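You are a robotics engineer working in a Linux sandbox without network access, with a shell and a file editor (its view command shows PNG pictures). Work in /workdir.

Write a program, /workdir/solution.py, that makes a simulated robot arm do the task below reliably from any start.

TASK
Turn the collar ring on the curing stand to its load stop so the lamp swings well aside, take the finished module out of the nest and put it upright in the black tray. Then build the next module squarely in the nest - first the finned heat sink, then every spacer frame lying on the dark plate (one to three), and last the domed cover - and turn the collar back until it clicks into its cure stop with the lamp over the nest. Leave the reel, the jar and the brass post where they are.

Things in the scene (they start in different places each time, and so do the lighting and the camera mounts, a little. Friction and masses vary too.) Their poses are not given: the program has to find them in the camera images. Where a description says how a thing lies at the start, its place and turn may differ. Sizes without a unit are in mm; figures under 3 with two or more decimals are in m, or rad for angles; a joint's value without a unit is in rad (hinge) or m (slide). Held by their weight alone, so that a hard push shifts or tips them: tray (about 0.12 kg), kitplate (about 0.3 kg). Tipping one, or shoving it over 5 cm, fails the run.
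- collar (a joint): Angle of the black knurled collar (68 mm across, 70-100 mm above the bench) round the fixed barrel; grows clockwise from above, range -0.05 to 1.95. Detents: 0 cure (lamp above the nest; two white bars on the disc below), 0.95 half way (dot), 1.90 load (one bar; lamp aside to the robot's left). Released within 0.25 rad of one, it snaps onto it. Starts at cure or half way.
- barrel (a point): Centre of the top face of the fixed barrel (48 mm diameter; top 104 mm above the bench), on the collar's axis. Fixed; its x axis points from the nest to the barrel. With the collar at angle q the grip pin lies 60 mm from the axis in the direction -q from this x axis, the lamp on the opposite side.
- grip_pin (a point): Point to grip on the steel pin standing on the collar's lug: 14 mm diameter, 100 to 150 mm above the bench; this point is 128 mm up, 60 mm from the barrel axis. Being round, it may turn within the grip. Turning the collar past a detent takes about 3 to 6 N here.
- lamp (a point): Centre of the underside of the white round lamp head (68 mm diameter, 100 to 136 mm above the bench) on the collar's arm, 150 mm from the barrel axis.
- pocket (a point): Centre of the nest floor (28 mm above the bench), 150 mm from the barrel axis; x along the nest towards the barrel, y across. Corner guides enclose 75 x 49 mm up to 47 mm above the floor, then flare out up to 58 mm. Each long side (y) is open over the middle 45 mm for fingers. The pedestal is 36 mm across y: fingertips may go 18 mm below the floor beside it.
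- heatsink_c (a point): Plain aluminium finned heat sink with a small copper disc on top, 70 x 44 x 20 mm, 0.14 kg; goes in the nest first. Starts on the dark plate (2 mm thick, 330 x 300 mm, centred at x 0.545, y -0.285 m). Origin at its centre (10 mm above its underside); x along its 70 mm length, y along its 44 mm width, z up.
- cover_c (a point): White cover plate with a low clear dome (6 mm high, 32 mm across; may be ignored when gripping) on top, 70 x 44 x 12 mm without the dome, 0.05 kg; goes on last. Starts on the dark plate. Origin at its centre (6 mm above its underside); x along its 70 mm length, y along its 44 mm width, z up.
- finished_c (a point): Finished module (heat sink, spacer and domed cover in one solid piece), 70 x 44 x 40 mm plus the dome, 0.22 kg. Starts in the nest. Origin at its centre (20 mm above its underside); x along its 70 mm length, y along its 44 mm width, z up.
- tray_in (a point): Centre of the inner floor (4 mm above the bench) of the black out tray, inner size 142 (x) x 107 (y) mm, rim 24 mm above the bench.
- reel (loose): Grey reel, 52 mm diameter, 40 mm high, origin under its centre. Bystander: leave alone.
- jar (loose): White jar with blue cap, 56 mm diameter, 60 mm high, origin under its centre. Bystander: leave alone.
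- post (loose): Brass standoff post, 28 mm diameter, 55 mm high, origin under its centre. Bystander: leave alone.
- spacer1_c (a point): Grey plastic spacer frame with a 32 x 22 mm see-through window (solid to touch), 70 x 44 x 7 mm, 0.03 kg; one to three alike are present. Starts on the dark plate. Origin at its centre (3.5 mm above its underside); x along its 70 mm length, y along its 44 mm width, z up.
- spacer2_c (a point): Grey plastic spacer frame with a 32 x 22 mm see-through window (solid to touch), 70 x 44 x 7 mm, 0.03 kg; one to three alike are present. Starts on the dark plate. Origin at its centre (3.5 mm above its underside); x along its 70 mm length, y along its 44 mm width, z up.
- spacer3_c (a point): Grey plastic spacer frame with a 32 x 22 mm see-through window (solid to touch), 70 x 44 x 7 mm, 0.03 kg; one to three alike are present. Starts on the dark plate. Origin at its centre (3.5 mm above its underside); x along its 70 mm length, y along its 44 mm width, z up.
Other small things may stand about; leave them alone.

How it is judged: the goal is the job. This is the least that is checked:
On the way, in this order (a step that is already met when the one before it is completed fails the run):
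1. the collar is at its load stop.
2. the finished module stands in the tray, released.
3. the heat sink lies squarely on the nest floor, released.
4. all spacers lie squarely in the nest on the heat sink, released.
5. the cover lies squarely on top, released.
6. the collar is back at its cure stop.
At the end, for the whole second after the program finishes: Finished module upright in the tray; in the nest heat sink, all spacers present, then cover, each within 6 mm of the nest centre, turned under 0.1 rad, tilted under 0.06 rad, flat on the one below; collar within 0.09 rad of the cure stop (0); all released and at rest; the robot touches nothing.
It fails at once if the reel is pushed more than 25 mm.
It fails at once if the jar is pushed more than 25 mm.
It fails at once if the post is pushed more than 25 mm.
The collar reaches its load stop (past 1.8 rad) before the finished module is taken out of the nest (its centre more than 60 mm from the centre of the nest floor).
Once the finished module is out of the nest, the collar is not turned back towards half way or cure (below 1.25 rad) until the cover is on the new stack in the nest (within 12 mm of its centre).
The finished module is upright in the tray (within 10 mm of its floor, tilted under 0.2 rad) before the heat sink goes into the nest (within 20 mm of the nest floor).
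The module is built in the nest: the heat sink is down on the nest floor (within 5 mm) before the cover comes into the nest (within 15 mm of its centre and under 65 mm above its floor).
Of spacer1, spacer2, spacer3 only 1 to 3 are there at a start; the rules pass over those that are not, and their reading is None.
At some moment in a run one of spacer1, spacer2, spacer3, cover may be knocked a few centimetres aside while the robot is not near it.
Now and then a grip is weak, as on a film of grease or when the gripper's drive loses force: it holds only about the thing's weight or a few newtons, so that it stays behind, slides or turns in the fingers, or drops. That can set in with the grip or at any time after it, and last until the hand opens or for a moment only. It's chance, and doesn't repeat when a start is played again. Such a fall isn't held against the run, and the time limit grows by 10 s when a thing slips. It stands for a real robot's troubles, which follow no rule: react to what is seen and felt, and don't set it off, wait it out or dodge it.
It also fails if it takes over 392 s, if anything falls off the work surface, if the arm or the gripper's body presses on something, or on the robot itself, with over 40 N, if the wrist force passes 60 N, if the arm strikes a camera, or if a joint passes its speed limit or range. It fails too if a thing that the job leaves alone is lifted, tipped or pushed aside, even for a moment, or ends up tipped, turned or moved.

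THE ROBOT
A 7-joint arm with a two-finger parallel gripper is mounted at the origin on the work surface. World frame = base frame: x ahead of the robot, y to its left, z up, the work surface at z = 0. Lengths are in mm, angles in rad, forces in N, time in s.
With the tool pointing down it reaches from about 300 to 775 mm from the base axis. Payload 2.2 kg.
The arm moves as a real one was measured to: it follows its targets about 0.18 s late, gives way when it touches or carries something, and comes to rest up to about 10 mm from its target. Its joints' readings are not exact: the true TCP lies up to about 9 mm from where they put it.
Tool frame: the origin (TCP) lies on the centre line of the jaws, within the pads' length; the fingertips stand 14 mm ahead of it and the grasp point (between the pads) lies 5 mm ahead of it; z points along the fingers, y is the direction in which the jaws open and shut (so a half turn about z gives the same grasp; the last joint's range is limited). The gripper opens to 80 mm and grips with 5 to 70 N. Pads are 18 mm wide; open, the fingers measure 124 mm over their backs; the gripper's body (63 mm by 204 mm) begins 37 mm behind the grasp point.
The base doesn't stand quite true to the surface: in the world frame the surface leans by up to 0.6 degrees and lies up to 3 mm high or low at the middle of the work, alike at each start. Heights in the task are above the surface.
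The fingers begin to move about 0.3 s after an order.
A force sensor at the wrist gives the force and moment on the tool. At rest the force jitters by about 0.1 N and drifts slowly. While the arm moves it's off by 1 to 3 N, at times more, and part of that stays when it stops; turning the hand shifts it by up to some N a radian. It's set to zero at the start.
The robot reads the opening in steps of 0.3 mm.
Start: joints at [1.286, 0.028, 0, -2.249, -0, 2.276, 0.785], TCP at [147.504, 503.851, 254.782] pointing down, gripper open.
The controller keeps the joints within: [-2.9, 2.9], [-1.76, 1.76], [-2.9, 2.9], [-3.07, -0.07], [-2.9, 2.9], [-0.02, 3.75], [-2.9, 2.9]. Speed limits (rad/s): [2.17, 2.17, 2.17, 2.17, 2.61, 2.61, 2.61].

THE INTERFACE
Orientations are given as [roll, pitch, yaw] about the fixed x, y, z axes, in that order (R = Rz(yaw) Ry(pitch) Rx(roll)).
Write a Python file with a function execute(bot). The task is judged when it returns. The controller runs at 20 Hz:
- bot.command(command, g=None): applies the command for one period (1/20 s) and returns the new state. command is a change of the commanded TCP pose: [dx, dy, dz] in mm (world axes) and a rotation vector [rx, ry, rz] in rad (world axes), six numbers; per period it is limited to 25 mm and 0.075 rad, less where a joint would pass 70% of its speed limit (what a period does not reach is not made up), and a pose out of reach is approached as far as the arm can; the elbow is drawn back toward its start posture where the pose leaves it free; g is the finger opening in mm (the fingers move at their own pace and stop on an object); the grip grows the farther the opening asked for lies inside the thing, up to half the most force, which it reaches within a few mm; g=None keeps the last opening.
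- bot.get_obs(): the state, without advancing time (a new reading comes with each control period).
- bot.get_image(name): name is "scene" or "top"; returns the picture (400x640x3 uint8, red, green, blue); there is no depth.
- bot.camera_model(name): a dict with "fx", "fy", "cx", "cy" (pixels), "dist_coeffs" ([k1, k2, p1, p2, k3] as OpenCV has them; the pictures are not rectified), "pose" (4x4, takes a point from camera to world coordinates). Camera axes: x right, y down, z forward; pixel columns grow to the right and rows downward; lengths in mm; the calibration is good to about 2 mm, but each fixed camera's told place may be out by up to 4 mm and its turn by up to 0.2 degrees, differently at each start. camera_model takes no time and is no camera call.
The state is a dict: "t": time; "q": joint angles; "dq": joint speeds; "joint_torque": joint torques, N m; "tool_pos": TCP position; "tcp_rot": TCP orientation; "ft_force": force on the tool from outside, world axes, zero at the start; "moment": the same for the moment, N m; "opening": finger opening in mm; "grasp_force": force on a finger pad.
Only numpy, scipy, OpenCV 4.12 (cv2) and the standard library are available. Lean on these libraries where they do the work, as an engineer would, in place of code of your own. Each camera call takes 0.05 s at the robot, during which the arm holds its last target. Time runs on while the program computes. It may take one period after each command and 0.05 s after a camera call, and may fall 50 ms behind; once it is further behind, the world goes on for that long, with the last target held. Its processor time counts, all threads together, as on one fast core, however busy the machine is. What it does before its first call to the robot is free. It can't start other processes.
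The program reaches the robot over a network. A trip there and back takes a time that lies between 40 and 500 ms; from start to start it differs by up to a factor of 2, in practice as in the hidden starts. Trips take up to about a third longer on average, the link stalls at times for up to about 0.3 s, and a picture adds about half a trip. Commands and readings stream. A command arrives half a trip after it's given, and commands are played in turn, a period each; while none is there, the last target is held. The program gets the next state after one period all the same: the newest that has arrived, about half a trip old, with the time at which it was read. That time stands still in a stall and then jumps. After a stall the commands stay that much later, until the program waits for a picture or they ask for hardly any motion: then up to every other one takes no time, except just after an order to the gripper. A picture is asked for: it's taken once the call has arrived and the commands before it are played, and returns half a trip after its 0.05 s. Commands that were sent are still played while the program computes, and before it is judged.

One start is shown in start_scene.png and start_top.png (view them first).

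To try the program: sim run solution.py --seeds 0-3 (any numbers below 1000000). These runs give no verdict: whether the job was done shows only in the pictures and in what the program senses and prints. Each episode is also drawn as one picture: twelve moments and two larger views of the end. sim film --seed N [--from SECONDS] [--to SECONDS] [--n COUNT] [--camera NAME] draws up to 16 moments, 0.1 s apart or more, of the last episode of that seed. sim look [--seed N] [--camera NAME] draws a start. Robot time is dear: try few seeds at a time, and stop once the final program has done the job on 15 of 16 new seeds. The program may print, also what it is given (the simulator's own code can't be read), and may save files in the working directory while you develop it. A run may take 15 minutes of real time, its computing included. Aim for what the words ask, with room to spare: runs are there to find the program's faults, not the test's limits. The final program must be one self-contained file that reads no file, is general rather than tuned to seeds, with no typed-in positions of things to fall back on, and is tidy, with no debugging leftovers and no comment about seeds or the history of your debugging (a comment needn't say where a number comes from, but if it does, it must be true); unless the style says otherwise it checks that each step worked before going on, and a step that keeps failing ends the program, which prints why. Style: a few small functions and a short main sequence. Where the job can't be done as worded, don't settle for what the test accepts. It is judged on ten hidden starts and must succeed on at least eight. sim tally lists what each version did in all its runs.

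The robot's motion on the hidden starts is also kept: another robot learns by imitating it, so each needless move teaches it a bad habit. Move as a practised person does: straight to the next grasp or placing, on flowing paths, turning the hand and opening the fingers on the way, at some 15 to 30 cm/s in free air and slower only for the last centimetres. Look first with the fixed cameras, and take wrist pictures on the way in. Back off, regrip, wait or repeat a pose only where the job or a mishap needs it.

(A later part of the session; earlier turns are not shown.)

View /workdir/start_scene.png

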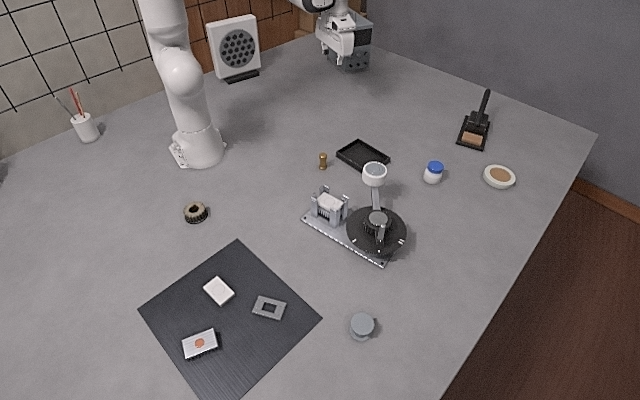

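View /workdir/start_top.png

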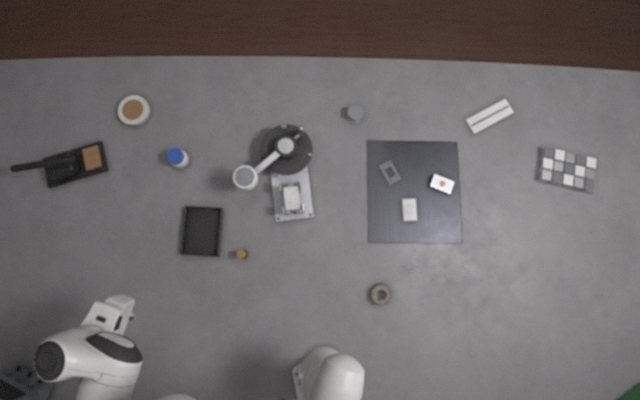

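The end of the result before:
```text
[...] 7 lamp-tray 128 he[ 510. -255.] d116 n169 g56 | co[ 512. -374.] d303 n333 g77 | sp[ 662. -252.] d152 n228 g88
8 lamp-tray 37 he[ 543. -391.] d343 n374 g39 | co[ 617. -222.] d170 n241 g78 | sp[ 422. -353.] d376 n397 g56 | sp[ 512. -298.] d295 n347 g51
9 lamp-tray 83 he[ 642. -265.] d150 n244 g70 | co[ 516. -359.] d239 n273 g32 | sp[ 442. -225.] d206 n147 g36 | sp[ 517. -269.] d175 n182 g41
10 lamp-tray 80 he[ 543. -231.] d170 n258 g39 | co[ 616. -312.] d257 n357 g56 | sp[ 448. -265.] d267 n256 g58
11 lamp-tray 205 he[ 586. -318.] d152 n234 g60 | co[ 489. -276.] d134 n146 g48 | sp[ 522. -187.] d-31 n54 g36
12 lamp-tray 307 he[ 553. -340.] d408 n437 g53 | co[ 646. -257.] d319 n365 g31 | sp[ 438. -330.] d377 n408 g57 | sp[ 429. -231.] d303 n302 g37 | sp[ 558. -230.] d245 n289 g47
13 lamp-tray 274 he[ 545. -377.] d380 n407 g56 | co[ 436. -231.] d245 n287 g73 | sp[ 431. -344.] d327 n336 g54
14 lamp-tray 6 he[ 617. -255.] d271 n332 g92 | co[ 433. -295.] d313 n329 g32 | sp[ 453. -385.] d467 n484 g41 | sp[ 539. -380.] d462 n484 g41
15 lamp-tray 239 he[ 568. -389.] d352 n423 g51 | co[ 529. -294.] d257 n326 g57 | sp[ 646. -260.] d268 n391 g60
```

```bash
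cd /workdir/dev; cat > arm0.py <<'E'

PERIOD = 0.05
class Arm:
    def __init__(self, bot):
        self.bot = bot
        self.read(bot.get_obs())
        self.goal = self.pose.copy()
        self.sent = np.r_[self.pose, 0, 0]
        self.trim = np.zeros(6)
        self.window = np.hanning(11)[1:-1]; self.window/=self.window.sum()
        self.goals = deque([self.goal]*9, maxlen=9)
        self.aims = deque([self.goal]*12, maxlen=12)
        self.g = None; self.log=[]; self.trimming=True
    def read(self, o):
        self.state = o
        R = Rotation.from_euler("xyz", o["tcp_rot"]).as_matrix()
        self.pose = np.r_[o["tool_pos"], np.arctan2(R[1,0],R[0,0])]
        self.tilt = np.array([R[1,2],-R[0,2]])
        self.force = np.array(o["ft_force"])
    def step(self):
        self.goals.append(self.goal.copy())
        aim = self.window @ np.array(self.goals)
        self.aims.append(aim)
        if self.trimming:
            span = np.ptp(np.array(self.aims),axis=0)
            xy = np.hypot(*span[:2])/12
            calm = 1/(1+np.array([xy,xy,span[2]/6,span[3]/.06,xy,xy])**4)
            err = np.r_[self.aims[-8]-self.pose, -self.tilt]
            lim=np.array([8,8,8,.03,.03,.03])
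            self.trim = np.clip(self.trim+0.09*calm*np.clip(err,-lim,lim), -1.6*lim,1.6*lim)
        want = np.r_[aim,0,0]+self.trim
        rot = lambda p: Rotation.from_rotvec([p[4],p[5],0])*Rotation.from_euler('z',p[3])
        self.read(self.bot.command(np.r_[want[:3]-self.sent[:3], (rot(want)*rot(self.sent).inv()).as_rotvec()], self.g))
        self.sent = want
        self.log.append((aim,want,self.g,self.state))
    def move(self, to, speed):
        a=self.goal.copy();to=np.array(to,float)
        n=int(np.ceil(max(np.linalg.norm(to[:3]-a[:3])/speed,abs(to[3]-a[3])/1.1)/PERIOD))
        for k in range(n):
            self.goal=a+(to-a)*(k+1)/n;self.step()
    def wait(self,t):
        for k in range(int(t/PERIOD)):self.step()
    def touch(self,speed=20):
        f=deque([self.force[2]]*10,maxlen=10)
        for k in range(90):
            self.goal=self.goal-[0,0,speed*PERIOD,0];self.step()
            if self.force[2]-np.median(f)>4 and k>6:break
            f.append(self.force[2])
        self.trimming=False
        self.goal=self.aims[-4].copy();self.goals.extend([self.goal]*9)
        self.wait(.4);return self.pose[2]
E
cat > cal_main.py <<'E'
import pickle
def execute(bot):
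    C=[Camera(n,bot.camera_model(n)) for n in('scene','top')]
    def look():
        for c in C:c.show(bot.get_image(c.name))
    look();st,q,_=find_stand(C);P=find_parts(C,(365,725,-450,-120));A=Arm(bot);out=[]
    p=P[1][1];floor=2
    if st[1]>100: T=[(530,-190,1.5),(440,-190,0),(400,-50,.1),(520,-50,-.1),(640,-50,1.4),(650,-370,-.7)]
    else: T=[(440,-370,0.2),(620,-375,1.5),(480,100,.1),(480,330,0),(640,160,1.5),(400,80,-.1)]
    A.g=66;A.move([450,100,230,.3],250)
    for t in T:
        A.g=66;A.trimming=True;y=wrap(p[2],np.pi)
        A.move([p[0],p[1],200,y],250);A.move([p[0],p[1],60,y],150);A.move([p[0],p[1],32,y],40)
        z0=A.touch();o0=A.state;A.g=30;A.wait(.9);o1=A.state;A.trimming=True
        A.move([p[0],p[1],200,y],150);A.move([t[0],t[1],200,t[2]],250);A.move([t[0],t[1],60,t[2]],150);A.move([t[0],t[1],32,t[2]],40)
        z1=A.touch();o2=A.state;A.g=66;A.wait(.7);o3=A.state;A.trimming=True
        A.move([t[0],t[1],200,t[2]],150)
        a=np.arctan2(t[1],t[0]);a+=.7 if a<0.1 else -.7
        A.move([370*np.cos(a),370*np.sin(a),220,t[2]],250);A.wait(.6);look()
        floor=2 if t[1]<-135 else 0;ol=part_outline('cover',floor)
        p2,s=search(C,ol,around(t,20),t[2]+np.arange(-.1,.11,.05));p2=refine(C,ol,p2)
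        print(np.round(p,2),np.round(o1['tool_pos'],2),round(o1['opening'],1),round(o1['grasp_force'],1),'->',np.round(o2['tool_pos'],2),round(o2['tcp_rot'][2],3),np.round(p2,3),round(s,2),round(o2['opening'],1))
        out.append((p,o0,o1,o2,o3,p2,[refine([c],ol,p2) for c in C]));p=p2
    pickle.dump((out,A.log),open('/workdir/data/cal_%d.pkl'%st[0],'wb'))
E
cat vision.py arm0.py cal_main.py > cal.py; cd ..; sim run dev/cal.py --seeds 14
```

```text
seed 14: ran (102.15 s, 0.33 s of it while the program computed)
  peaks (forces smoothed over 0.04 s; joint_speed as a share of its limit): {'wrist_N': 21.14, 'joint_speed': 0.47}
  printed:
    [ 432.79 -295.51    0.  ] [ 432.65 -300.05   20.59] 43.8 36.2 -> [ 532.24 -191.28   22.27] 1.514 [ 536.272 -185.335    1.471] 0.9 43.8
    [ 536.27 -185.34    1.47] [ 543.21 -185.18   21.82] 45.2 1.7 -> [ 447.11 -192.47   21.3 ] 0.006 [ 4.39171e+02 -2.01298e+02  1.00000e-03] 0.91 43.8
    [ 439.17 -201.3     0.  ] [ 442.1  -205.9    21.08] 43.8 36.7 -> [405.27 -50.56  20.09] 0.107 [ 4.04167e+02 -5.21400e+01  7.80000e-02] 0.87 43.8
    [ 4.0417e+02 -5.2140e+01  8.0000e-02] [408.56 -50.35  31.5 ] 37.7 2.5 -> [522.46 -48.96  20.58] -0.104 [ 4.99925e+02 -5.48820e+01 -7.60000e-02] 0.07 30.0
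    [ 4.9993e+02 -5.4880e+01 -8.0000e-02] [500.9  -61.26  20.32] 30.8 1.5 -> [642.2  -50.52  22.07] 1.414 [634.321 -51.799   1.354] 0.06 30.0
    [634.32 -51.8    1.35] [641.19 -52.14  21.72] 40.3 1.3 -> [ 655.51 -371.23   21.72] -0.694 [ 629.286 -386.655   -0.68 ] 0.1 30.0
seed 14 drawn, picture: /workdir/pics/film_19_14.png
1 run
```

```bash
cd /workdir/dev; python3 - <<'E'
import pickle,numpy as np,glob
np.set_printoptions(precision=1,suppress=True,linewidth=200)
out,L=pickle.load(open(glob.glob('../data/cal_*')[0],'rb'))
for i,(a,w,g,o) in enumerate(L):
    if (370<i<600 and i%3==0) or (990<i<1110 and i%3==0): print(i,'%.2f'%o['t'],a,'trim',(w-np.r_[a,0,0])*[1,1,1,1e3,1e3,1e3],'err',o['tool_pos']-a[:3],'z%.1f'%o['tool_pos'][2],g,'%.1f %.1f'%(o['opening'],o['grasp_force']),o['ft_force'])
E
```

View /workdir/pics/film_19_14.png

```text
372 20.10 [391.   55.6 215.3   1.5] trim [ -7.3   4.7   2.7 -18.9  18.8   7.4] err [-38.7  69.5   7.4] z222.7 66 66.0 0.0 [-1.   1.   0.9]
375 20.25 [410.   24.1 213.3   1.5] trim [ -7.3   4.7   2.1 -10.9  18.8   7.4] err [-49.8  77.4  10.3] z223.6 66 66.0 0.0 [ 0.7 -1.5  0.3]
378 20.31 [428.9  -7.3 211.3   1.5] trim [-7.3  4.7  1.5 -2.8 18.8  7.4] err [-64.4  96.6  12. ] z223.3 66 66.0 0.0 [ 0.9  1.6 -1.6]
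381 20.55 [447.9 -38.7 209.3   1.5] trim [-7.3  4.7  0.8  5.3 18.8  7.4] err [-59.5  78.8  11. ] z220.4 66 66.0 0.0 [ 2.4 -2.4 -1.1]
384 20.71 [466.8 -70.1 207.3   1.5] trim [-7.3  4.7  0.3 13.4 18.8  7.4] err [-70.8  99.5   9.4] z216.7 66 66.0 0.0 [ 0.3 -0.1 -0. ]
387 20.84 [ 485.8 -101.5  205.3    1.5] trim [-7.3  4.7 -0.2 21.5 18.8  7.4] err [-81.  119.7  11.1] z216.5 66 66.0 0.0 [ 0.7  1.9 -0.2]
390 21.00 [ 504.7 -133.   203.3    1.5] trim [-7.3  4.7 -0.8 28.4 18.8  7.4] err [-82.7 121.4  13.6] z216.9 66 66.0 0.0 [-0.7  2.  -2.9]
393 21.16 [ 523.  -163.3  200.6    1.5] trim [-7.3  4.7 -1.4 33.9 18.8  7.4] err [-81.2 116.8  14.5] z215.2 66 66.0 0.0 [-2.  -0.2 -2.3]
396 21.31 [ 534.2 -181.9  190.4    1.5] trim [-7.3  4.7 -1.6 38.1 18.8  7.4] err [-73.1 103.4  21.8] z212.2 66 66.0 0.0 [0.3 0.6 0.4]
399 21.45 [ 536.3 -185.3  170.5    1.5] trim [-7.3  4.7 -1.6 39.9 18.8  7.4] err [-56.6  77.   38.7] z209.2 66 66.0 0.0 [ 0.8  1.9 -0.6]
402 21.60 [ 536.3 -185.3  148.4    1.5] trim [-7.3  4.7 -1.6 39.1 18.7  7.4] err [-38.2  45.7  57.4] z205.8 66 66.0 0.0 [ 0.4  1.6 -0.8]
405 21.75 [ 536.3 -185.3  126.3    1.5] trim [-7.1  4.5 -1.6 36.3 18.6  7.7] err [-23.5  19.8  72.7] z199.0 66 66.0 0.0 [1.4 1.3 1.4]
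408 21.90 [ 536.3 -185.3  104.2    1.5] trim [-5.1  2.5 -1.6 32.  18.4  9.1] err [-17.8   8.3  78.7] z182.9 66 66.0 0.0 [ 0.7 -0.1 -0.4]
411 22.03 [ 536.3 -185.3   82.2    1.5] trim [-2.9  0.5 -1.6 26.6 17.9  6.5] err [-16.1   6.8  81.2] z163.4 66 66.0 0.0 [-0.7 -0.1  0.8]
414 22.21 [ 536.3 -185.3   63.9    1.5] trim [-0.8 -1.4 -1.6 20.4 17.3  2.1] err [-15.    8.2  72.9] z136.8 66 66.0 0.0 [-1.1  2.1  0.4]
417 22.34 [ 536.3 -185.3   54.1    1.5] trim [ 1.4 -3.6 -1.6 14.3 16.8 -3. ] err [-14.6   7.9  63.2] z117.3 66 66.0 0.0 [-0.1 -0.7  1.9]
420 22.51 [ 536.3 -185.3   48.     1.5] trim [ 3.5 -5.5 -1.6  9.  16.5 -8.4] err [-12.9   5.5  46. ] z94.0 66 66.0 0.0 [-0.7 -1.4  0.1]
423 22.66 [ 536.3 -185.3   42.     1.5] trim [  5.7  -6.9  -1.6   5.   16.4 -13.4] err [-10.9   3.3  32.1] z74.1 66 66.0 0.0 [ 0.9  0.3 -0.5]
426 22.81 [ 536.3 -185.3   36.1    1.5] trim [  7.9  -7.6  -1.6   2.5  16.4 -17.7] err [-8.5  1.  23.3] z59.4 66 66.0 0.0 [ 0.4 -0.1 -0.9]
429 22.96 [ 536.3 -185.3   31.3    1.5] trim [  9.9  -7.6  -1.6   1.2  16.5 -21. ] err [-5.7 -1.4 20.4] z51.7 66 66.0 0.0 [ 0.1  1.  -0.5]
432 23.08 [ 536.3 -185.3   28.     1.5] trim [ 11.2  -7.1  -1.6   0.8  16.6 -22.8] err [-3.4 -3.  19.8] z47.8 66 66.0 0.0 [-0.4  0.8 -0.1]
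435 23.26 [ 536.3 -185.3   25.     1.5] trim [ 11.8  -6.1  -1.7   1.1  16.7 -23.2] err [-0.7 -4.3 17.3] z42.3 66 66.0 0.0 [-0.7 -0.2 -0.4]
438 23.41 [ 536.3 -185.3   22.     1.5] trim [ 11.8  -4.9  -1.8   1.6  16.7 -22.3] err [ 1.3 -4.5 15. ] z37.0 66 66.0 0.0 [-0.1 -0.8  0.1]
441 23.54 [ 536.3 -185.3   19.     1.5] trim [ 11.3  -3.7  -1.9   2.2  16.4 -20.6] err [ 2.9 -4.2 14. ] z33.0 66 66.0 0.0 [0.3 0.2 0.4]
444 23.70 [ 536.3 -185.3   16.     1.5] trim [ 10.4  -2.7  -2.1   2.5  15.9 -18.5] err [ 4.2 -3.4 13.4] z29.4 66 66.0 0.0 [ 0.5 -0.  -0.2]
447 23.84 [ 536.3 -185.3   13.     1.5] trim [  9.2  -1.8  -2.2   2.5  15.  -16. ] err [ 4.7 -2.4 13.7] z26.7 66 66.0 0.0 [0.1 0.3 0.2]
450 24.01 [ 536.3 -185.3   10.     1.5] trim [  7.9  -1.3  -2.4   2.2  13.7 -13.6] err [ 4.5 -1.1 13.4] z23.4 66 66.0 0.0 [-0.3  0.1 -0.4]
453 24.13 [ 536.3 -185.3   12.     1.5] trim [  7.5  -1.2  -2.5   2.   13.2 -12.9] err [ 4.7 -0.8 10.3] z22.3 66 66.0 2.3 [-1.4  0.6  3.9]
456 24.29 [ 536.3 -185.3   12.     1.5] trim [  7.5  -1.2  -2.5   2.   13.2 -12.9] err [ 4.7 -0.8 10.3] z22.3 66 66.0 2.4 [-1.7  0.4  4.6]
459 24.46 [ 536.3 -185.3   12.     1.5] trim [  7.5  -1.2  -2.5   2.   13.2 -12.9] err [ 4.7 -0.8 10.2] z22.2 66 66.0 3.3 [-2.3  0.4  6.8]
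462 24.61 [ 536.3 -185.3   12.     1.5] trim [  7.5  -1.2  -2.5   2.   13.2 -12.9] err [ 4.8 -0.8 10.2] z22.2 30 66.0 3.0 [-2.   0.2  6. ]
465 24.74 [ 536.3 -185.3   12.     1.5] trim [  7.5  -1.2  -2.5   2.   13.2 -12.9] err [ 4.8 -0.8 10.2] z22.2 30 66.0 3.1 [-2.1  0.3  6.2]
468 24.91 [ 536.3 -185.3   12.     1.5] trim [  7.5  -1.2  -2.5   2.   13.2 -12.9] err [ 4.8 -0.8 10.2] z22.2 30 66.0 3.3 [-2.4  0.3  6.6]
471 25.06 [ 536.3 -185.3   12.     1.5] trim [  7.5  -1.2  -2.5   2.   13.2 -12.9] err [ 4.8 -0.8 10.2] z22.2 30 66.0 3.4 [-2.5  0.6  6.8]
474 25.18 [ 536.3 -185.3   12.     1.5] trim [  7.5  -1.2  -2.5   2.   13.2 -12.9] err [ 5.6 -0.6 10. ] z22.0 30 60.5 1.5 [ 2.  -0.5  3. ]
477 25.34 [ 536.3 -185.3   12.     1.5] trim [  7.5  -1.2  -2.5   2.   13.2 -12.9] err [6.9 0.2 9.8] z21.8 30 45.2 1.7 [ 1.9 -0.6  3.6]
480 25.49 [ 536.3 -185.3   14.4    1.5] trim [ 5.6 -1.3 -4.6  1.2 11.4 -7.4] err [7.  0.2 7.4] z21.8 30 43.8 35.9 [ 0.8 -0.3  4.2]
483 25.66 [ 536.3 -185.3   27.2    1.5] trim [ 3.7 -1.4 -5.2  0.5  9.4 -1.9] err [ 7.   0.2 -5.4] z21.8 30 43.8 35.9 [ 0.6 -0.2  5.3]
486 25.80 [ 536.3 -185.3   48.2    1.5] trim [ 1.8 -1.4 -5.2 -0.   7.2  3.6] err [  7.    0.3 -26.4] z21.8 30 43.8 35.9 [0.2 0.1 5.5]
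489 25.95 [ 536.3 -185.3   69.8    1.5] trim [-0.  -1.5 -5.2 -0.6  4.9  9.2] err [  7.    0.3 -48.1] z21.8 30 43.8 35.9 [0.5 0.  5.6]
492 26.10 [ 536.3 -185.3   91.5    1.5] trim [-1.9 -1.6 -5.2 -1.2  2.7 14.8] err [  7.    0.2 -69.5] z22.0 30 43.8 35.0 [ 0.3 -0.4 -0.2]
495 26.24 [ 536.3 -185.3  113.2    1.5] trim [-3.7 -1.7 -5.2 -2.6  0.4 19.3] err [  6.2   0.6 -86.9] z26.4 30 43.8 35.0 [ 0.5  0.9 -1.6]
498 26.41 [ 536.3 -185.3  134.9    1.5] trim [-5.6 -1.8 -5.2 -4.8 -2.7 21.6] err [  8.9   0.  -88.5] z46.5 30 43.8 35.0 [-0.1  0.9 -0.1]
501 26.52 [ 536.3 -185.3  156.6    1.5] trim [-7.7 -1.7 -5.2 -7.4 -6.  22.8] err [ 10.6  -0.8 -91. ] z65.7 30 43.8 35.0 [-1.2  1.3 -0.2]
504 26.71 [ 536.2 -185.3  178.2    1.5] trim [-9.9 -1.4 -5.2 -9.9 -9.3 23.1] err [  9.8  -1.7 -82.9] z95.3 30 43.8 35.0 [ 0.4  0.1 -1.4]
507 26.85 [ 533.7 -185.5  194.7    1.4] trim [-12.1  -0.9  -5.2 -11.9 -12.2  22.1] err [ 10.4  -1.8 -78.5] z116.3 30 43.8 35.0 [-1.3 -0.6 -1.1]
510 26.98 [ 525.5 -185.9  199.9    1.3] trim [-12.8  -0.5  -5.2 -12.1 -14.3  20.6] err [ 16.5  -1.5 -64.4] z135.5 30 43.8 35.0 [-0.6 -0.2 -0.5]
513 27.16 [ 514.9 -186.4  200.     1.1] trim [-12.8  -0.4  -5.2 -12.1 -14.7  20.2] err [ 24.4  -0.8 -39.2] z160.8 30 43.8 35.0 [ 0.7 -0.1 -0.2]
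516 27.31 [ 504.2 -186.9  200.     1. ] trim [-12.8  -0.4  -5.2 -12.1 -14.7  20.1] err [ 31.5  -0.2 -19.5] z180.5 30 43.8 35.0 [ 2.  -0.7  1.1]
519 27.46 [ 493.5 -187.4  200.     0.8] trim [-12.8  -0.4  -3.9 -12.1 -14.7  20.1] err [34.6 -0.7 -8.4] z191.6 30 43.8 35.0 [ 1.6 -0.5 -0. ]
522 27.57 [ 482.8 -187.9  200.     0.7] trim [-12.8  -0.4  -1.9 -12.1 -14.7  20.1] err [37.2 -1.2 -6.9] z193.1 30 43.8 35.0 [ 1.6  0.3 -0.1]
525 27.75 [ 472.1 -188.4  200.     0.5] trim [-12.8  -0.3   0.1 -12.1 -14.7  20. ] err [32.9 -1.6 -8.7] z191.3 30 43.8 35.0 [-1.2  1.1  1.8]
528 27.91 [ 461.4 -189.   200.     0.3] trim [-12.8  -0.3   2.3 -12.1 -14.8  20. ] err [32.2 -1.7 -8.9] z191.1 30 43.8 35.0 [-0.5  1.8 -2.1]
531 28.05 [ 450.8 -189.5  199.9    0.2] trim [-12.8  -0.3   4.4 -12.1 -14.8  19.9] err [32.9 -1.9 -7.1] z192.7 30 43.8 35.0 [ 1.3 -0.8 -1.1]
534 28.21 [ 442.6 -189.9  194.6    0. ] trim [-12.8  -0.3   5.9 -12.1 -14.8  19.8] err [29.8 -1.9  0.6] z195.2 30 43.8 35.0 [-0.   1.5 -1.7]
537 28.36 [ 440.1 -190.   177.8    0. ] trim [-12.8  -0.3   6.  -12.1 -14.8  19.6] err [21.7 -1.7 19.8] z197.5 30 43.8 35.0 [-0.7  0.6 -0.1]
540 28.50 [ 440.  -190.   155.8   -0. ] trim [-12.8  -0.3   6.  -12.1 -14.9  18.8] err [12.1 -1.1 43.8] z199.5 30 43.8 35.0 [ 0.4 -0.2 -0.9]
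543 28.66 [ 440.  -190.   133.7   -0. ] trim [-12.8  -0.1   6.  -12.4 -15.6  13.9] err [ 2.2 -0.3 65.8] z199.4 30 43.8 35.0 [-1.5 -0.3  0.3]
546 28.80 [ 440.  -190.   111.6   -0. ] trim [-12.5  -0.1   6.  -18.2 -16.5   6.5] err [-4.5  0.3 80.2] z191.8 30 43.8 35.0 [-0.5 -0.2  1. ]
549 28.83 [ 440.  -190.    89.5   -0. ] trim [-11.1  -0.2   6.  -25.9 -16.9   0. ] err [-5.9  0.5 99.6] z189.0 30 43.8 35.0 [0.1 0.2 0.3]
552 29.10 [ 440.  -190.    69.1   -0. ] trim [ -9.5  -0.3   6.  -33.3 -17.2  -6.3] err [-11.9   0.9  86.4] z155.5 30 43.8 35.0 [-1.2  1.2 -0.5]
555 29.26 [ 440.  -190.    56.6   -0. ] trim [ -7.3  -0.5   6.  -34.1 -14.6 -10.5] err [-12.6   0.2  74.5] z131.1 30 43.8 35.0 [-0.  -1.3  0.2]
558 29.40 [ 440. -190.   50.    0.] trim [ -5.2  -0.5   6.  -34.  -10.1 -13.9] err [-12.3  -0.3  59.8] z109.8 30 43.8 35.0 [ 0.9  0.5 -1. ]
561 29.53 [ 440. -190.   44.    0.] trim [ -3.   -0.5   6.  -33.2  -4.2 -16.2] err [-12.6   0.1  46.4] z90.4 30 43.8 35.0 [ 0.  -0.6 -1. ]
564 29.71 [ 440. -190.   38.    0.] trim [ -0.8  -0.6   6.  -31.5   2.3 -17.5] err [-14.2   1.6  31.6] z69.6 30 43.8 35.0 [ 0.   1.2 -1.1]
567 29.86 [ 440.  -190.    32.7    0. ] trim [  1.3  -1.1   6.  -28.3   8.2 -18.1] err [-14.    2.8  27.3] z60.0 30 43.8 35.0 [-0.4  0.2  0. ]
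570 30.00 [ 440. -190.   29.    0.] trim [  3.5  -1.9   6.  -23.7  13.2 -17.7] err [-11.7   3.   26.6] z55.6 30 43.8 35.0 [-0.5  0.3 -1.2]
573 30.16 [ 440. -190.   26.    0.] trim [  5.6  -2.7   5.9 -17.6  17.  -16.6] err [-9.1  3.2 25. ] z51.0 30 43.8 35.0 [ 0.5 -0.1 -0.3]
576 30.30 [ 440. -190.   23.    0.] trim [  7.8  -3.6   5.9 -10.2  19.3 -15. ] err [-7.   3.2 23.1] z46.1 30 43.8 35.0 [-0.6 -0.2 -0.8]
579 30.45 [ 440. -190.   20.    0.] trim [  9.4  -4.4   5.7  -2.2  20.3 -13.4] err [-4.8  2.8 21.3] z41.3 30 43.8 35.0 [-0.8 -0.9  0.1]
582 30.59 [ 440. -190.   17.    0.] trim [ 10.5  -5.1   5.5   5.9  20.2 -12.2] err [-2.5  2.  20.9] z37.9 30 43.8 35.0 [ 0.3 -0.8 -0.1]
585 30.76 [ 440. -190.   14.    0.] trim [ 10.9  -5.6   5.4  13.6  19.3 -11.1] err [ 0.1  0.9 20.7] z34.7 30 43.8 35.0 [ 0.7  0.1 -0.9]
588 30.91 [ 440. -190.   11.    0.] trim [ 10.7  -5.7   5.2  19.6  17.7 -10.1] err [ 2.1  0.  20.7] z31.7 30 43.8 35.0 [ 0.1  0.2 -0.3]
591 31.06 [ 440. -190.    8.    0.] trim [10.  -5.7  5.  23.9 15.6 -9.4] err [ 3.4 -0.6 20.6] z28.6 30 43.8 35.0 [-0.2 -0.3 -0.2]
594 31.21 [ 440. -190.    5.    0.] trim [ 9.  -5.5  4.8 26.3 13.  -9.3] err [ 4.3 -1.  20.4] z25.4 30 43.8 35.0 [-0.5  0.6 -0.1]
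597 31.35 [ 440. -190.    2.    0.] trim [ 7.8 -5.2  4.7 27.2 10.3 -9.5] err [ 4.5 -1.2 20.3] z22.3 30 43.8 35.0 [-1.6  0.3  2. ]
993 52.36 [357.3  74.6 210.    0.1] trim [-8.8  4.2  5.4 -5.3 11.   3.6] err [-30.4  83.8   7. ] z217.0 66 66.0 0.0 [-0.7  2.3  1.9]
996 52.50 [370.1  40.1 207.3   0.1] trim [-8.8  4.2  5.4  2.7 11.   3.6] err [-30.2  85.4  10.1] z217.4 66 66.0 0.0 [-0.4 -1.2  0.7]
999 52.65 [382.8   5.5 204.5   0.1] trim [-8.8  4.2  5.2 10.8 11.   3.6] err [-32.1  83.5  13.2] z217.7 66 66.0 0.0 [1.9 3.2 2. ]
1002 52.81 [395.2 -27.9 201.1   0.1] trim [-8.8  4.2  5.  18.9 11.   3.6] err [-36.6  79.2  15.2] z216.3 66 66.0 0.0 [ 0.4  0.1 -0.2]
1005 52.95 [402.8 -48.4 190.5   0.1] trim [-8.8  4.2  4.9 26.3 11.   3.6] err [-37.1  67.8  22.6] z213.2 66 66.0 0.0 [-0.9  0.6  1. ]
1008 53.11 [404.2 -52.1 170.5   0.1] trim [-8.8  4.2  4.9 31.5 11.   3.6] err [-27.7  38.3  39.3] z209.8 66 66.0 0.0 [ 0.8 -2.3  2.5]
1011 53.24 [404.2 -52.1 148.4   0.1] trim [-8.8  4.2  4.9 34.8 10.9  3.6] err [-20.   18.   54.4] z202.8 66 66.0 0.0 [ 0.7 -0.1  1. ]
1014 53.40 [404.2 -52.1 126.3   0.1] trim [-8.6  4.   4.9 36.1 10.4  3.8] err [-15.9   9.1  59.1] z185.4 66 66.0 0.0 [ 0.7 -1.   0.2]
1017 53.54 [404.2 -52.1 104.2   0.1] trim [-6.6  2.   4.9 34.7  6.7  4.5] err [-13.5   7.5  61.3] z165.5 66 66.0 0.0 [-0.3  1.   0.1]
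1020 53.70 [404.2 -52.1  82.2   0.1] trim [-4.4  0.2  4.9 30.8  4.6  4.5] err [-12.2   5.8  59.8] z142.0 66 66.0 0.0 [-0.1 -0.3  0.2]
1023 53.85 [404.2 -52.1  63.9   0.1] trim [-2.3 -1.2  4.9 25.4  4.2  3.7] err [-12.3   4.3  55.8] z119.7 66 66.0 0.0 [-0.3  0.2 -0.1]
1026 54.01 [404.2 -52.1  54.1   0.1] trim [-0.1 -2.3  4.9 20.1  4.5  2.7] err [-12.7   3.4  42.9] z97.0 66 66.0 0.0 [-0.4 -0.3  1. ]
1029 54.15 [404.2 -52.1  48.    0.1] trim [ 2.  -3.1  4.9 15.7  5.2  1.7] err [-11.4   2.2  31.1] z79.1 66 66.0 0.0 [-0.1 -0.1 -0.1]
1032 54.31 [404.2 -52.1  42.    0.1] trim [ 4.2 -3.6  4.9 12.4  6.2  0.1] err [-8.8  0.6 23. ] z65.0 66 66.0 0.0 [-0.2  1.2 -1.7]
1035 54.46 [404.2 -52.1  36.1   0.1] trim [ 6.3 -3.6  4.9 10.4  7.4 -1.9] err [-5.8 -0.5 21.5] z57.6 66 66.0 0.0 [-0.6  0.5 -0.3]
1038 54.60 [404.2 -52.1  31.3   0.1] trim [ 7.6 -3.4  4.9  9.3  8.5 -3.7] err [-3.2 -1.1 21.5] z52.8 66 66.0 0.0 [-0.7  0.2  0.2]
1041 54.76 [404.2 -52.1  28.    0.1] trim [ 8.3 -3.1  4.8  9.   9.3 -4.9] err [-1.  -1.3 19.5] z47.5 66 66.0 0.0 [-0.5 -0.1 -0.6]
1044 54.91 [404.2 -52.1  25.    0.1] trim [ 8.4 -2.8  4.8  9.2  9.8 -5.6] err [ 0.5 -1.2 17.4] z42.4 66 66.0 0.0 [-0.   0.  -0.4]
1047 54.98 [404.2 -52.1  22.    0.1] trim [ 8.2 -2.5  4.7  9.5 10.1 -6.1] err [ 1.1 -1.1 18.1] z40.1 66 66.0 0.0 [-0.   0.6 -0.3]
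1050 55.21 [404.2 -52.1  19.    0.1] trim [ 7.8 -2.2  4.6  9.9 10.2 -6.5] err [ 1.9 -0.6 16. ] z35.0 66 66.0 0.0 [-0.2  0.1 -0.2]
1053 55.36 [404.2 -52.1  16.    0.1] trim [ 7.3 -2.   4.4 10.2 10.1 -6.7] err [ 1.9 -0.5 17. ] z33.0 66 66.0 0.0 [-0.5  0.  -0.4]
1056 55.51 [404.2 -52.1  13.    0.1] trim [ 6.8 -1.9  4.2 10.5  9.8 -6.9] err [ 2.1 -0.3 18.5] z31.5 66 66.0 3.7 [-2.5  0.4  6.9]
1059 55.62 [404.2 -52.1  16.    0.1] trim [ 6.8 -1.9  4.2 10.5  9.8 -6.9] err [ 2.7 -0.4 15.5] z31.5 66 66.0 2.1 [-1.2 -0.2  4.4]
1062 55.80 [404.2 -52.1  16.    0.1] trim [ 6.8 -1.9  4.2 10.5  9.8 -6.9] err [ 3.3 -0.4 15.5] z31.5 66 66.0 3.9 [-2.3  0.2  7.8]
1065 55.95 [404.2 -52.1  16.    0.1] trim [ 6.8 -1.9  4.2 10.5  9.8 -6.9] err [ 3.6 -0.3 15.5] z31.5 30 66.0 3.0 [-1.7 -0.   6.1]
1068 56.11 [404.2 -52.1  16.    0.1] trim [ 6.8 -1.9  4.2 10.5  9.8 -6.9] err [ 3.6 -0.4 15.5] z31.5 30 66.0 3.0 [-1.4 -0.2  6. ]
1071 56.26 [404.2 -52.1  16.    0.1] trim [ 6.8 -1.9  4.2 10.5  9.8 -6.9] err [ 3.6 -0.4 15.5] z31.5 30 66.0 3.0 [-1.5 -0.   5.8]
1074 56.39 [404.2 -52.1  16.    0.1] trim [ 6.8 -1.9  4.2 10.5  9.8 -6.9] err [ 3.6 -0.4 15.5] z31.5 30 66.0 3.0 [-1.6  0.   5.8]
1077 56.56 [404.2 -52.1  16.    0.1] trim [ 6.8 -1.9  4.2 10.5  9.8 -6.9] err [ 3.8  0.3 15.5] z31.5 30 60.5 2.5 [-0.1  0.4  5. ]
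1080 56.71 [404.2 -52.1  16.    0.1] trim [ 6.8 -1.9  4.2 10.5  9.8 -6.9] err [ 4.3  1.5 15.5] z31.5 30 46.1 2.6 [-0.3  0.8  5.2]
1083 56.84 [404.2 -52.1  16.1   0.1] trim [ 6.4 -2.1  3.5 10.4  9.3 -5.8] err [ 4.5  1.8 15.4] z31.5 30 33.1 2.5 [-0.   0.9  5. ]
1086 57.00 [404.2 -52.1  21.3   0.1] trim [ 5.2 -2.6  1.6 10.2  7.9 -2.5] err [ 4.5  1.6 10.2] z31.5 30 30.2 2.5 [-0.   0.9  5.1]
1089 57.16 [404.2 -52.1  38.2   0.1] trim [ 4.  -3.   1.5 10.1  6.4  0.9] err [ 4.4  1.6 -6.7] z31.5 30 30.0 2.7 [-0.3  1.   5.4]
1092 57.31 [404.2 -52.1  60.2   0.1] trim [ 2.8 -3.4  1.5 10.1  4.8  4.3] err [  4.5   1.6 -28.7] z31.5 30 30.0 2.8 [-0.4  1.1  5.6]
1095 57.46 [404.2 -52.1  82.2   0.1] trim [ 1.6 -3.9  1.5 10.1  3.2  7.6] err [  4.5   1.6 -50.6] z31.6 30 30.0 0.5 [0.  0.2 0.9]
1098 57.60 [404.2 -52.1 104.3   0.1] trim [ 0.4 -4.3  1.5 10.1  1.5 10.6] err [  4.    1.2 -69.2] z35.2 30 30.0 0.0 [-0.2  0.3 -0.6]
1101 57.75 [404.2 -52.1 126.4   0.1] trim [-0.9 -4.5  1.5  9.7 -0.7 11.2] err [  6.9  -0.6 -75.3] z51.1 30 30.0 0.0 [-2.5 -1.4 -0.3]
1104 57.90 [404.2 -52.1 148.5   0.1] trim [-3.  -4.1  1.5  7.9 -3.2 10.6] err [ 10.9  -2.7 -73.6] z74.9 30 30.0 0.0 [-1.4 -0.5  1. ]
1107 58.06 [404.2 -52.1 170.6   0.1] trim [-5.1 -3.3  1.5  4.3 -5.8  9.4] err [ 12.5  -3.7 -69.6] z100.9 30 30.0 0.0 [-0.  -1.1  0.2]
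```

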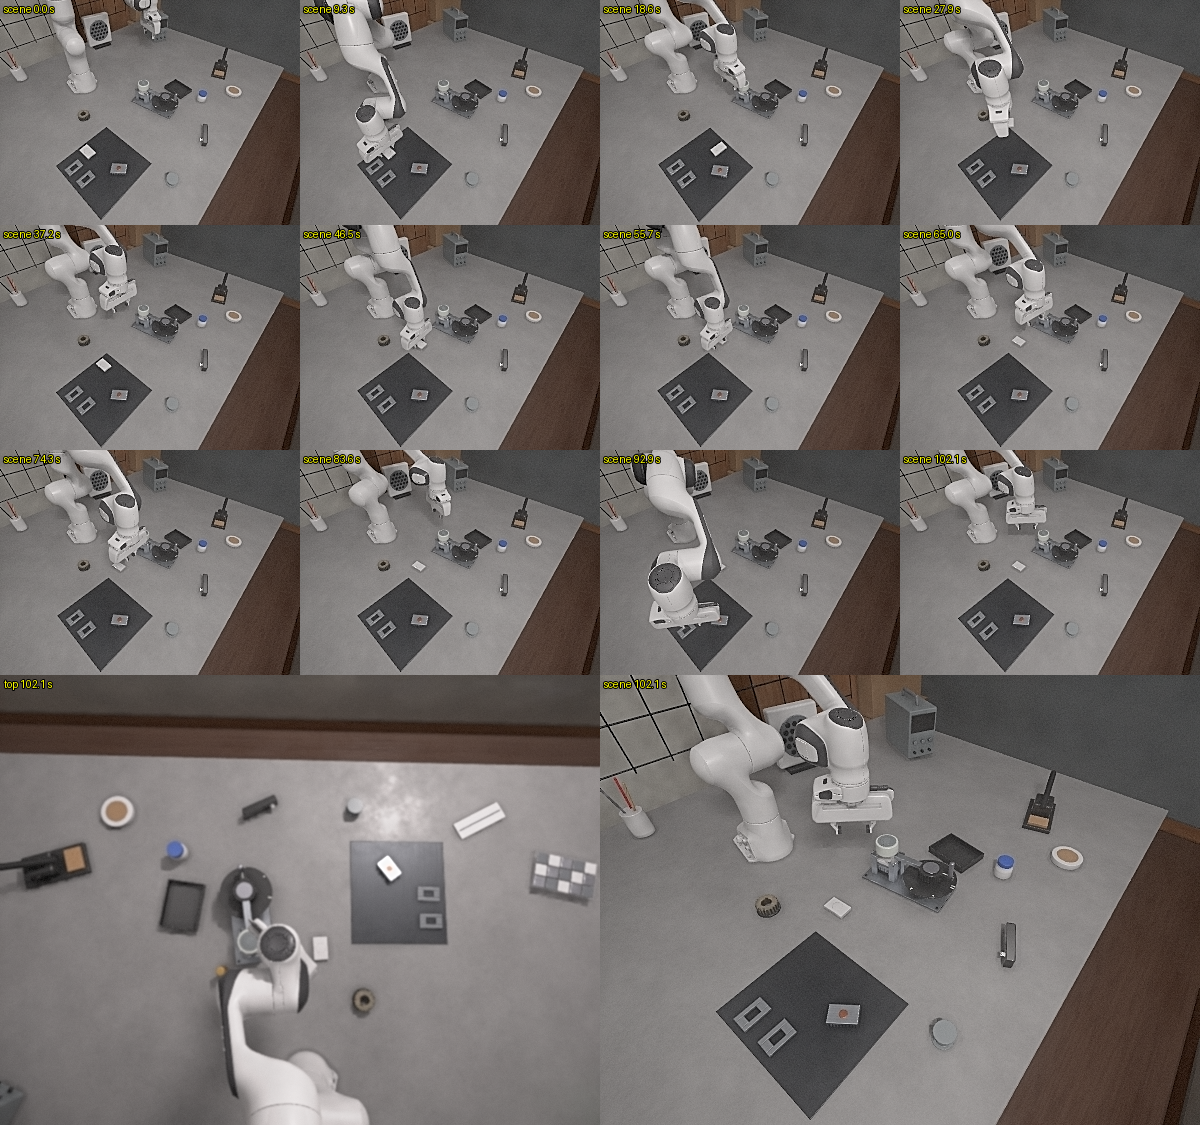

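```bash
cd /workdir/dev; python3 - <<'E'
import pickle,numpy as np,glob
np.set_printoptions(precision=3,suppress=True,linewidth=200)
out,L=pickle.load(open(glob.glob('../data/cal_*')[0],'rb'))
for p,o0,o1,o2,o3,p2,pc in out[:4]:
    print('from',p)
    for o in(o0,o1,o2,o3):print('  %.1f'%o['t'],o['tool_pos'],o['tcp_rot'],o['q'],o['ft_force'],round(o['opening'],1))
    print('to',p2,pc)
np.set_printoptions(precision=1)
for i,(a,w,g,o) in enumerate(L):
    if (597<i<650 and i%2==0) or (895<i<960 and i%2==0): print(i,'%.2f'%o['t'],a,o['tool_pos'],g,'%.1f %.1f'%(o['opening'],o['grasp_force']),o['ft_force'])
E
cd ..; sim film --seed 14 --from 45 --to 57.5 --n 12
```

```text
from [ 432.792 -295.513    0.004]
  7.8 [ 433.178 -296.209   20.917] [-3.14  -0.007  0.026] [-0.454  0.543 -0.12  -2.268  0.204  2.806  0.01 ] [-1.279  1.676  4.563] 66.0
  8.6 [ 432.648 -300.055   20.59 ] [ 3.138 -0.007  0.026] [-0.489  0.544 -0.097 -2.266  0.158  2.812  0.038] [-2.619  0.876  7.854] 43.8
  14.8 [ 532.24  -191.278   22.273] [3.138 0.009 1.514] [-0.384  0.604  0.034 -2.127 -0.068  2.736 -1.022] [-1.499  1.031  5.286] 43.8
  15.5 [ 532.153 -191.901   22.268] [3.138 0.012 1.513] [-0.379  0.604  0.029 -2.127 -0.067  2.737 -1.022] [-1.887  0.504  7.5  ] 53.0
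to [ 536.272 -185.335    1.471] [array([ 536.374, -185.505,    1.47 ]), array([ 535.882, -185.095,    1.464])]
from [ 536.272 -185.335    1.471]
  24.5 [ 540.975 -186.164   22.178] [ 3.132 -0.006  1.474] [-0.293  0.616 -0.035 -2.103  0.07   2.725 -1.073] [-2.283  0.379  6.796] 66.0
  25.3 [ 543.213 -185.177   21.824] [ 3.122 -0.009  1.474] [-0.299  0.618 -0.026 -2.102  0.07   2.737 -1.073] [ 1.881 -0.614  3.563] 45.2
  31.9 [ 447.107 -192.472   21.3  ] [-3.139 -0.014  0.006] [-0.408  0.477  0.003 -2.406  0.028  2.894  0.348] [-2.171  1.266  9.516] 43.8
  32.5 [ 447.614 -191.875   21.21 ] [-3.139 -0.015  0.007] [-0.408  0.477  0.005 -2.406  0.028  2.896  0.348] [-0.838  3.085  9.924] 50.7
to [ 439.171 -201.298    0.001] [array([ 439.468, -201.396,   -0.002]), array([ 438.533, -200.939,   -0.009])]
from [ 439.171 -201.298    0.001]
  41.1 [ 441.222 -202.082   21.219] [-3.14  -0.007  0.006] [-0.383  0.475 -0.035 -2.406  0.08   2.886  0.288] [-1.718  1.276  6.208] 66.0
  42.0 [ 442.103 -205.897   21.08 ] [ 3.141 -0.014 -0.001] [-0.395  0.479 -0.03  -2.403  0.08   2.894  0.288] [-1.5   -0.586  5.821] 43.8
  47.4 [405.272 -50.556  20.093] [ 3.136 -0.011  0.107] [-0.145  0.375  0.009 -2.653 -0.061  3.04   0.603] [-0.998  0.032  6.3  ] 43.8
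  48.0 [405.095 -51.707  19.865] [ 3.134 -0.011  0.105] [-0.141  0.376  0.003 -2.653 -0.061  3.04   0.603] [-0.43  -2.045  8.493] 47.8
to [404.167 -52.14    0.078] [array([404.985, -52.29 ,   0.069]), array([403.671, -52.112,   0.078])]
from [404.167 -52.14    0.078]
  55.9 [407.775 -52.513  31.492] [-3.14  -0.009  0.076] [-0.094  0.338 -0.02  -2.653  0.073  3.     0.525] [-1.484  0.017  5.847] 66.0
  56.8 [408.562 -50.35   31.495] [-3.137 -0.012  0.079] [-0.1    0.339 -0.011 -2.654  0.073  3.003  0.525] [-0.3    0.991  4.993] 37.7
  62.1 [522.459 -48.96   20.578] [ 3.139 -0.001 -0.104] [-0.091  0.539 -0.002 -2.27  -0.004  2.81   0.8  ] [-3.063  0.499  7.959] 30.0
  62.8 [521.458 -55.946  20.705] [ 3.134 -0.001 -0.112] [-0.093  0.538 -0.012 -2.27  -0.005  2.809  0.799] [-11.021  -5.616  16.786] 44.9
to [499.925 -54.882  -0.076] [array([500.688, -54.843,  -0.062]), array([498.071, -55.481,  -0.105])]
598 31.41 [ 440. -190.    1.    0.] [ 445.  -191.5   22.1] 30 43.8 35.0 [-1.2  0.9  3.4]
600 31.51 [ 440. -190.   -1.    0.] [ 445.4 -191.6   22. ] 30 43.8 35.0 [-1.2  0.5  4.4]
602 31.61 [ 440. -190.    2.    0.] [ 445.8 -191.8   21.9] 30 43.8 35.0 [-1.2  1.   4.7]
604 31.69 [ 440. -190.    2.    0.] [ 446.2 -192.    21.7] 30 43.8 35.0 [-1.3  1.   6.2]
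606 31.81 [ 440. -190.    2.    0.] [ 446.7 -192.3   21.5] 30 43.8 35.0 [-2.1  1.5  7.1]
608 31.89 [ 440. -190.    2.    0.] [ 447.1 -192.5   21.3] 30 43.8 35.3 [-2.2  1.3  9.5]
610 31.92 [ 440. -190.    2.    0.] [ 447.2 -192.5   21.3] 66 43.8 35.7 [-3.1  1.7 10.1]
612 32.10 [ 440. -190.    2.    0.] [ 447.4 -192.6   21.4] 66 43.8 35.0 [-1.9  0.9  7.9]
614 32.20 [ 440. -190.    2.    0.] [ 447.3 -192.6   21.3] 66 43.8 35.0 [-1.9  0.8  7.8]
616 32.30 [ 440. -190.    2.    0.] [ 447.3 -192.5   21.3] 66 43.8 35.0 [-2.   1.   7.7]
618 32.40 [ 440. -190.    2.    0.] [ 447.3 -192.5   21.3] 66 43.8 35.0 [-1.8  1.2  7.9]
620 32.50 [ 440. -190.    2.    0.] [ 447.3 -192.3   21.2] 66 46.4 4.0 [-1.5  2.5  8.7]
622 32.60 [ 440.  -190.     2.1    0. ] [ 447.8 -191.5   21.2] 66 55.3 5.3 [-1.3  3.  10.9]
624 32.67 [ 440.  -190.     4.4    0. ] [ 448.1 -191.1   21.3] 66 61.9 5.2 [-1.3  3.1 10.3]
626 32.80 [ 440.  -190.    11.7    0. ] [ 448.3 -190.9   21.3] 66 65.7 4.9 [-1.1  2.7  9.7]
628 32.89 [ 440.  -190.    24.1    0. ] [ 448.2 -190.9   21.3] 66 66.0 4.9 [-0.9  3.   9.7]
630 33.01 [ 440.  -190.    38.7    0. ] [ 448.3 -190.9   21.3] 66 66.0 4.9 [-0.9  3.   9.7]
632 33.11 [ 440.  -190.    53.3    0. ] [ 448.4 -190.9   21.5] 66 66.0 2.0 [0.5 1.7 4. ]
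634 33.17 [ 440. -190.   68.    0.] [ 448.4 -191.    21.7] 66 66.0 0.1 [ 0.6  0.1 -0.1]
636 33.31 [ 440.  -190.    82.7    0. ] [ 447.2 -192.    25.9] 66 66.0 0.0 [-0.6 -0.4 -0.9]
638 33.41 [ 440.  -190.    97.3    0. ] [ 448.1 -193.6   36.1] 66 66.0 0.0 [-0.9 -0.  -1.6]
640 33.51 [ 440. -190.  112.    0.] [ 449.  -195.    50.8] 66 66.0 0.0 [-0.9  1.3 -1.1]
642 33.61 [ 440.  -190.   126.7    0. ] [ 449.  -195.7   67.4] 66 66.0 0.0 [-0.5  0.4 -0.1]
644 33.71 [ 440.  -190.   141.3    0. ] [ 448.  -195.9   84. ] 66 66.0 0.0 [-0.9  0.8  1.5]
646 33.80 [ 440. -190.  156.    0.] [ 446.6 -195.6   98.6] 66 66.0 0.0 [ 0.6 -1.3 -0.1]
648 33.91 [ 440.  -190.   170.7    0. ] [ 444.7 -194.9  115. ] 66 66.0 0.0 [ 0.  -1.3 -0.3]
896 46.87 [400.  -50.   10.    0.1] [403.4 -50.1  22.3] 30 43.8 35.0 [ 0.2  0.1 -1. ]
898 46.98 [400.  -50.    8.    0.1] [403.3 -50.   20.2] 30 43.8 35.0 [-1.4 -0.4  5.1]
900 47.08 [400.  -50.   11.    0.1] [404.1 -50.3  20.3] 30 43.8 35.0 [-0.8  0.   2.4]
902 47.19 [400.  -50.   11.    0.1] [404.4 -50.4  20.1] 30 43.8 35.0 [-1.4  0.2  5.4]
904 47.28 [400.  -50.   11.    0.1] [404.9 -50.5  20.1] 30 43.8 35.0 [-1.5 -0.1  7.3]
906 47.38 [400.  -50.   11.    0.1] [405.3 -50.6  20.1] 30 43.8 35.0 [-1.   0.   6.3]
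908 47.49 [400.  -50.   11.    0.1] [405.3 -50.5  20.1] 66 43.8 35.0 [-0.9  0.4  6.5]
910 47.59 [400.  -50.   11.    0.1] [405.2 -50.6  20.1] 66 43.8 35.0 [-1.1 -0.1  6.3]
912 47.67 [400.  -50.   11.    0.1] [405.3 -50.6  20.1] 66 43.8 35.0 [-1.1 -0.   6.4]
914 47.79 [400.  -50.   11.    0.1] [405.3 -50.5  20.1] 66 43.8 35.0 [-1.   0.1  6.5]
916 47.88 [400.  -50.   11.    0.1] [405.3 -50.6  20.1] 66 43.8 35.0 [-1.1  0.1  6.6]
918 47.97 [400.  -50.   11.    0.1] [405.3 -50.5  20.1] 66 43.8 13.0 [-0.6  0.5  6.4]
920 48.09 [400.  -50.   11.1   0.1] [405.2 -54.1  20. ] 66 53.0 2.5 [-0.2 -4.5  4.5]
922 48.16 [400.  -50.   13.4   0.1] [405.1 -56.4  20.1] 66 59.3 2.4 [ 0.3 -4.1  4.4]
924 48.27 [400.  -50.   20.6   0.1] [405.1 -57.9  20.2] 66 65.4 2.4 [ 0.4 -4.1  4.7]
926 48.36 [400.  -50.   32.9   0.1] [405.1 -58.1  20.2] 66 66.0 2.5 [ 0.2 -4.4  4.7]
928 48.49 [400.  -50.   47.3   0.1] [405.1 -58.1  20.2] 66 66.0 2.6 [ 0.2 -4.7  5.1]
930 48.59 [400.  -50.   61.9   0.1] [405.1 -58.1  20.2] 66 66.0 2.6 [ 0.2 -4.8  4.9]
932 48.68 [400.  -50.   76.4   0.1] [405.2 -57.9  20.3] 66 66.0 0.9 [ 0.3 -1.8  1.8]
934 48.77 [400.  -50.   91.    0.1] [404.7 -55.1  20.9] 66 66.0 0.0 [-0.3 -0.3 -0.2]
936 48.87 [400.  -50.  105.5   0.1] [405.3 -51.2  25.1] 66 66.0 0.0 [-0.1  0.8 -0.1]
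938 48.98 [400.  -50.  120.    0.1] [408.5 -48.1  37.7] 66 66.0 0.0 [ 0.8 -1.3 -0.1]
940 49.09 [400.  -50.  134.6   0.1] [411.4 -46.1  54. ] 66 66.0 0.0 [ 0.7 -0.2 -2. ]
942 49.19 [400.  -50.  149.1   0.1] [412.4 -44.5  70.3] 66 66.0 0.0 [ 0.6  1.1 -0.1]
944 49.29 [400.  -50.  163.7   0.1] [412.1 -43.4  86.4] 66 66.0 0.0 [ 1.3  0.8 -1.1]
946 49.38 [399.9 -49.8 178.1   0.1] [411.1 -43.2 100.7] 66 66.0 0.0 [ 0.5  0.8 -0.2]
948 49.48 [398.7 -46.3 190.7   0.1] [409.7 -43.4 115.8] 66 66.0 0.0 [ 0.8 -0.1  0.3]
950 49.58 [394.6 -34.8 198.8   0.1] [408.2 -43.7 130.6] 66 66.0 0.0 [ 1.1  1.  -0.7]
952 49.68 [387.7 -15.5 202.6   0.1] [406.7 -44.  145.5] 66 66.0 0.0 [ 0.2 -0.9  0.8]
954 49.77 [379.6   7.1 204.5   0.1] [405.4 -44.1 159.1] 66 66.0 0.0 [0.5 0.3 0.1]
956 49.89 [371.5  30.  206.4   0.1] [402.8 -43.8 175.4] 66 66.0 0.0 [-0.  -1.2  0.8]
958 49.98 [363.3  52.9 208.2   0.1] [399.2 -39.5 185.6] 66 66.0 0.0 [ 0.2 -3.2  1.4]
picture: /workdir/pics/part_0_14.png
```

View /workdir/pics/part_0_14.png

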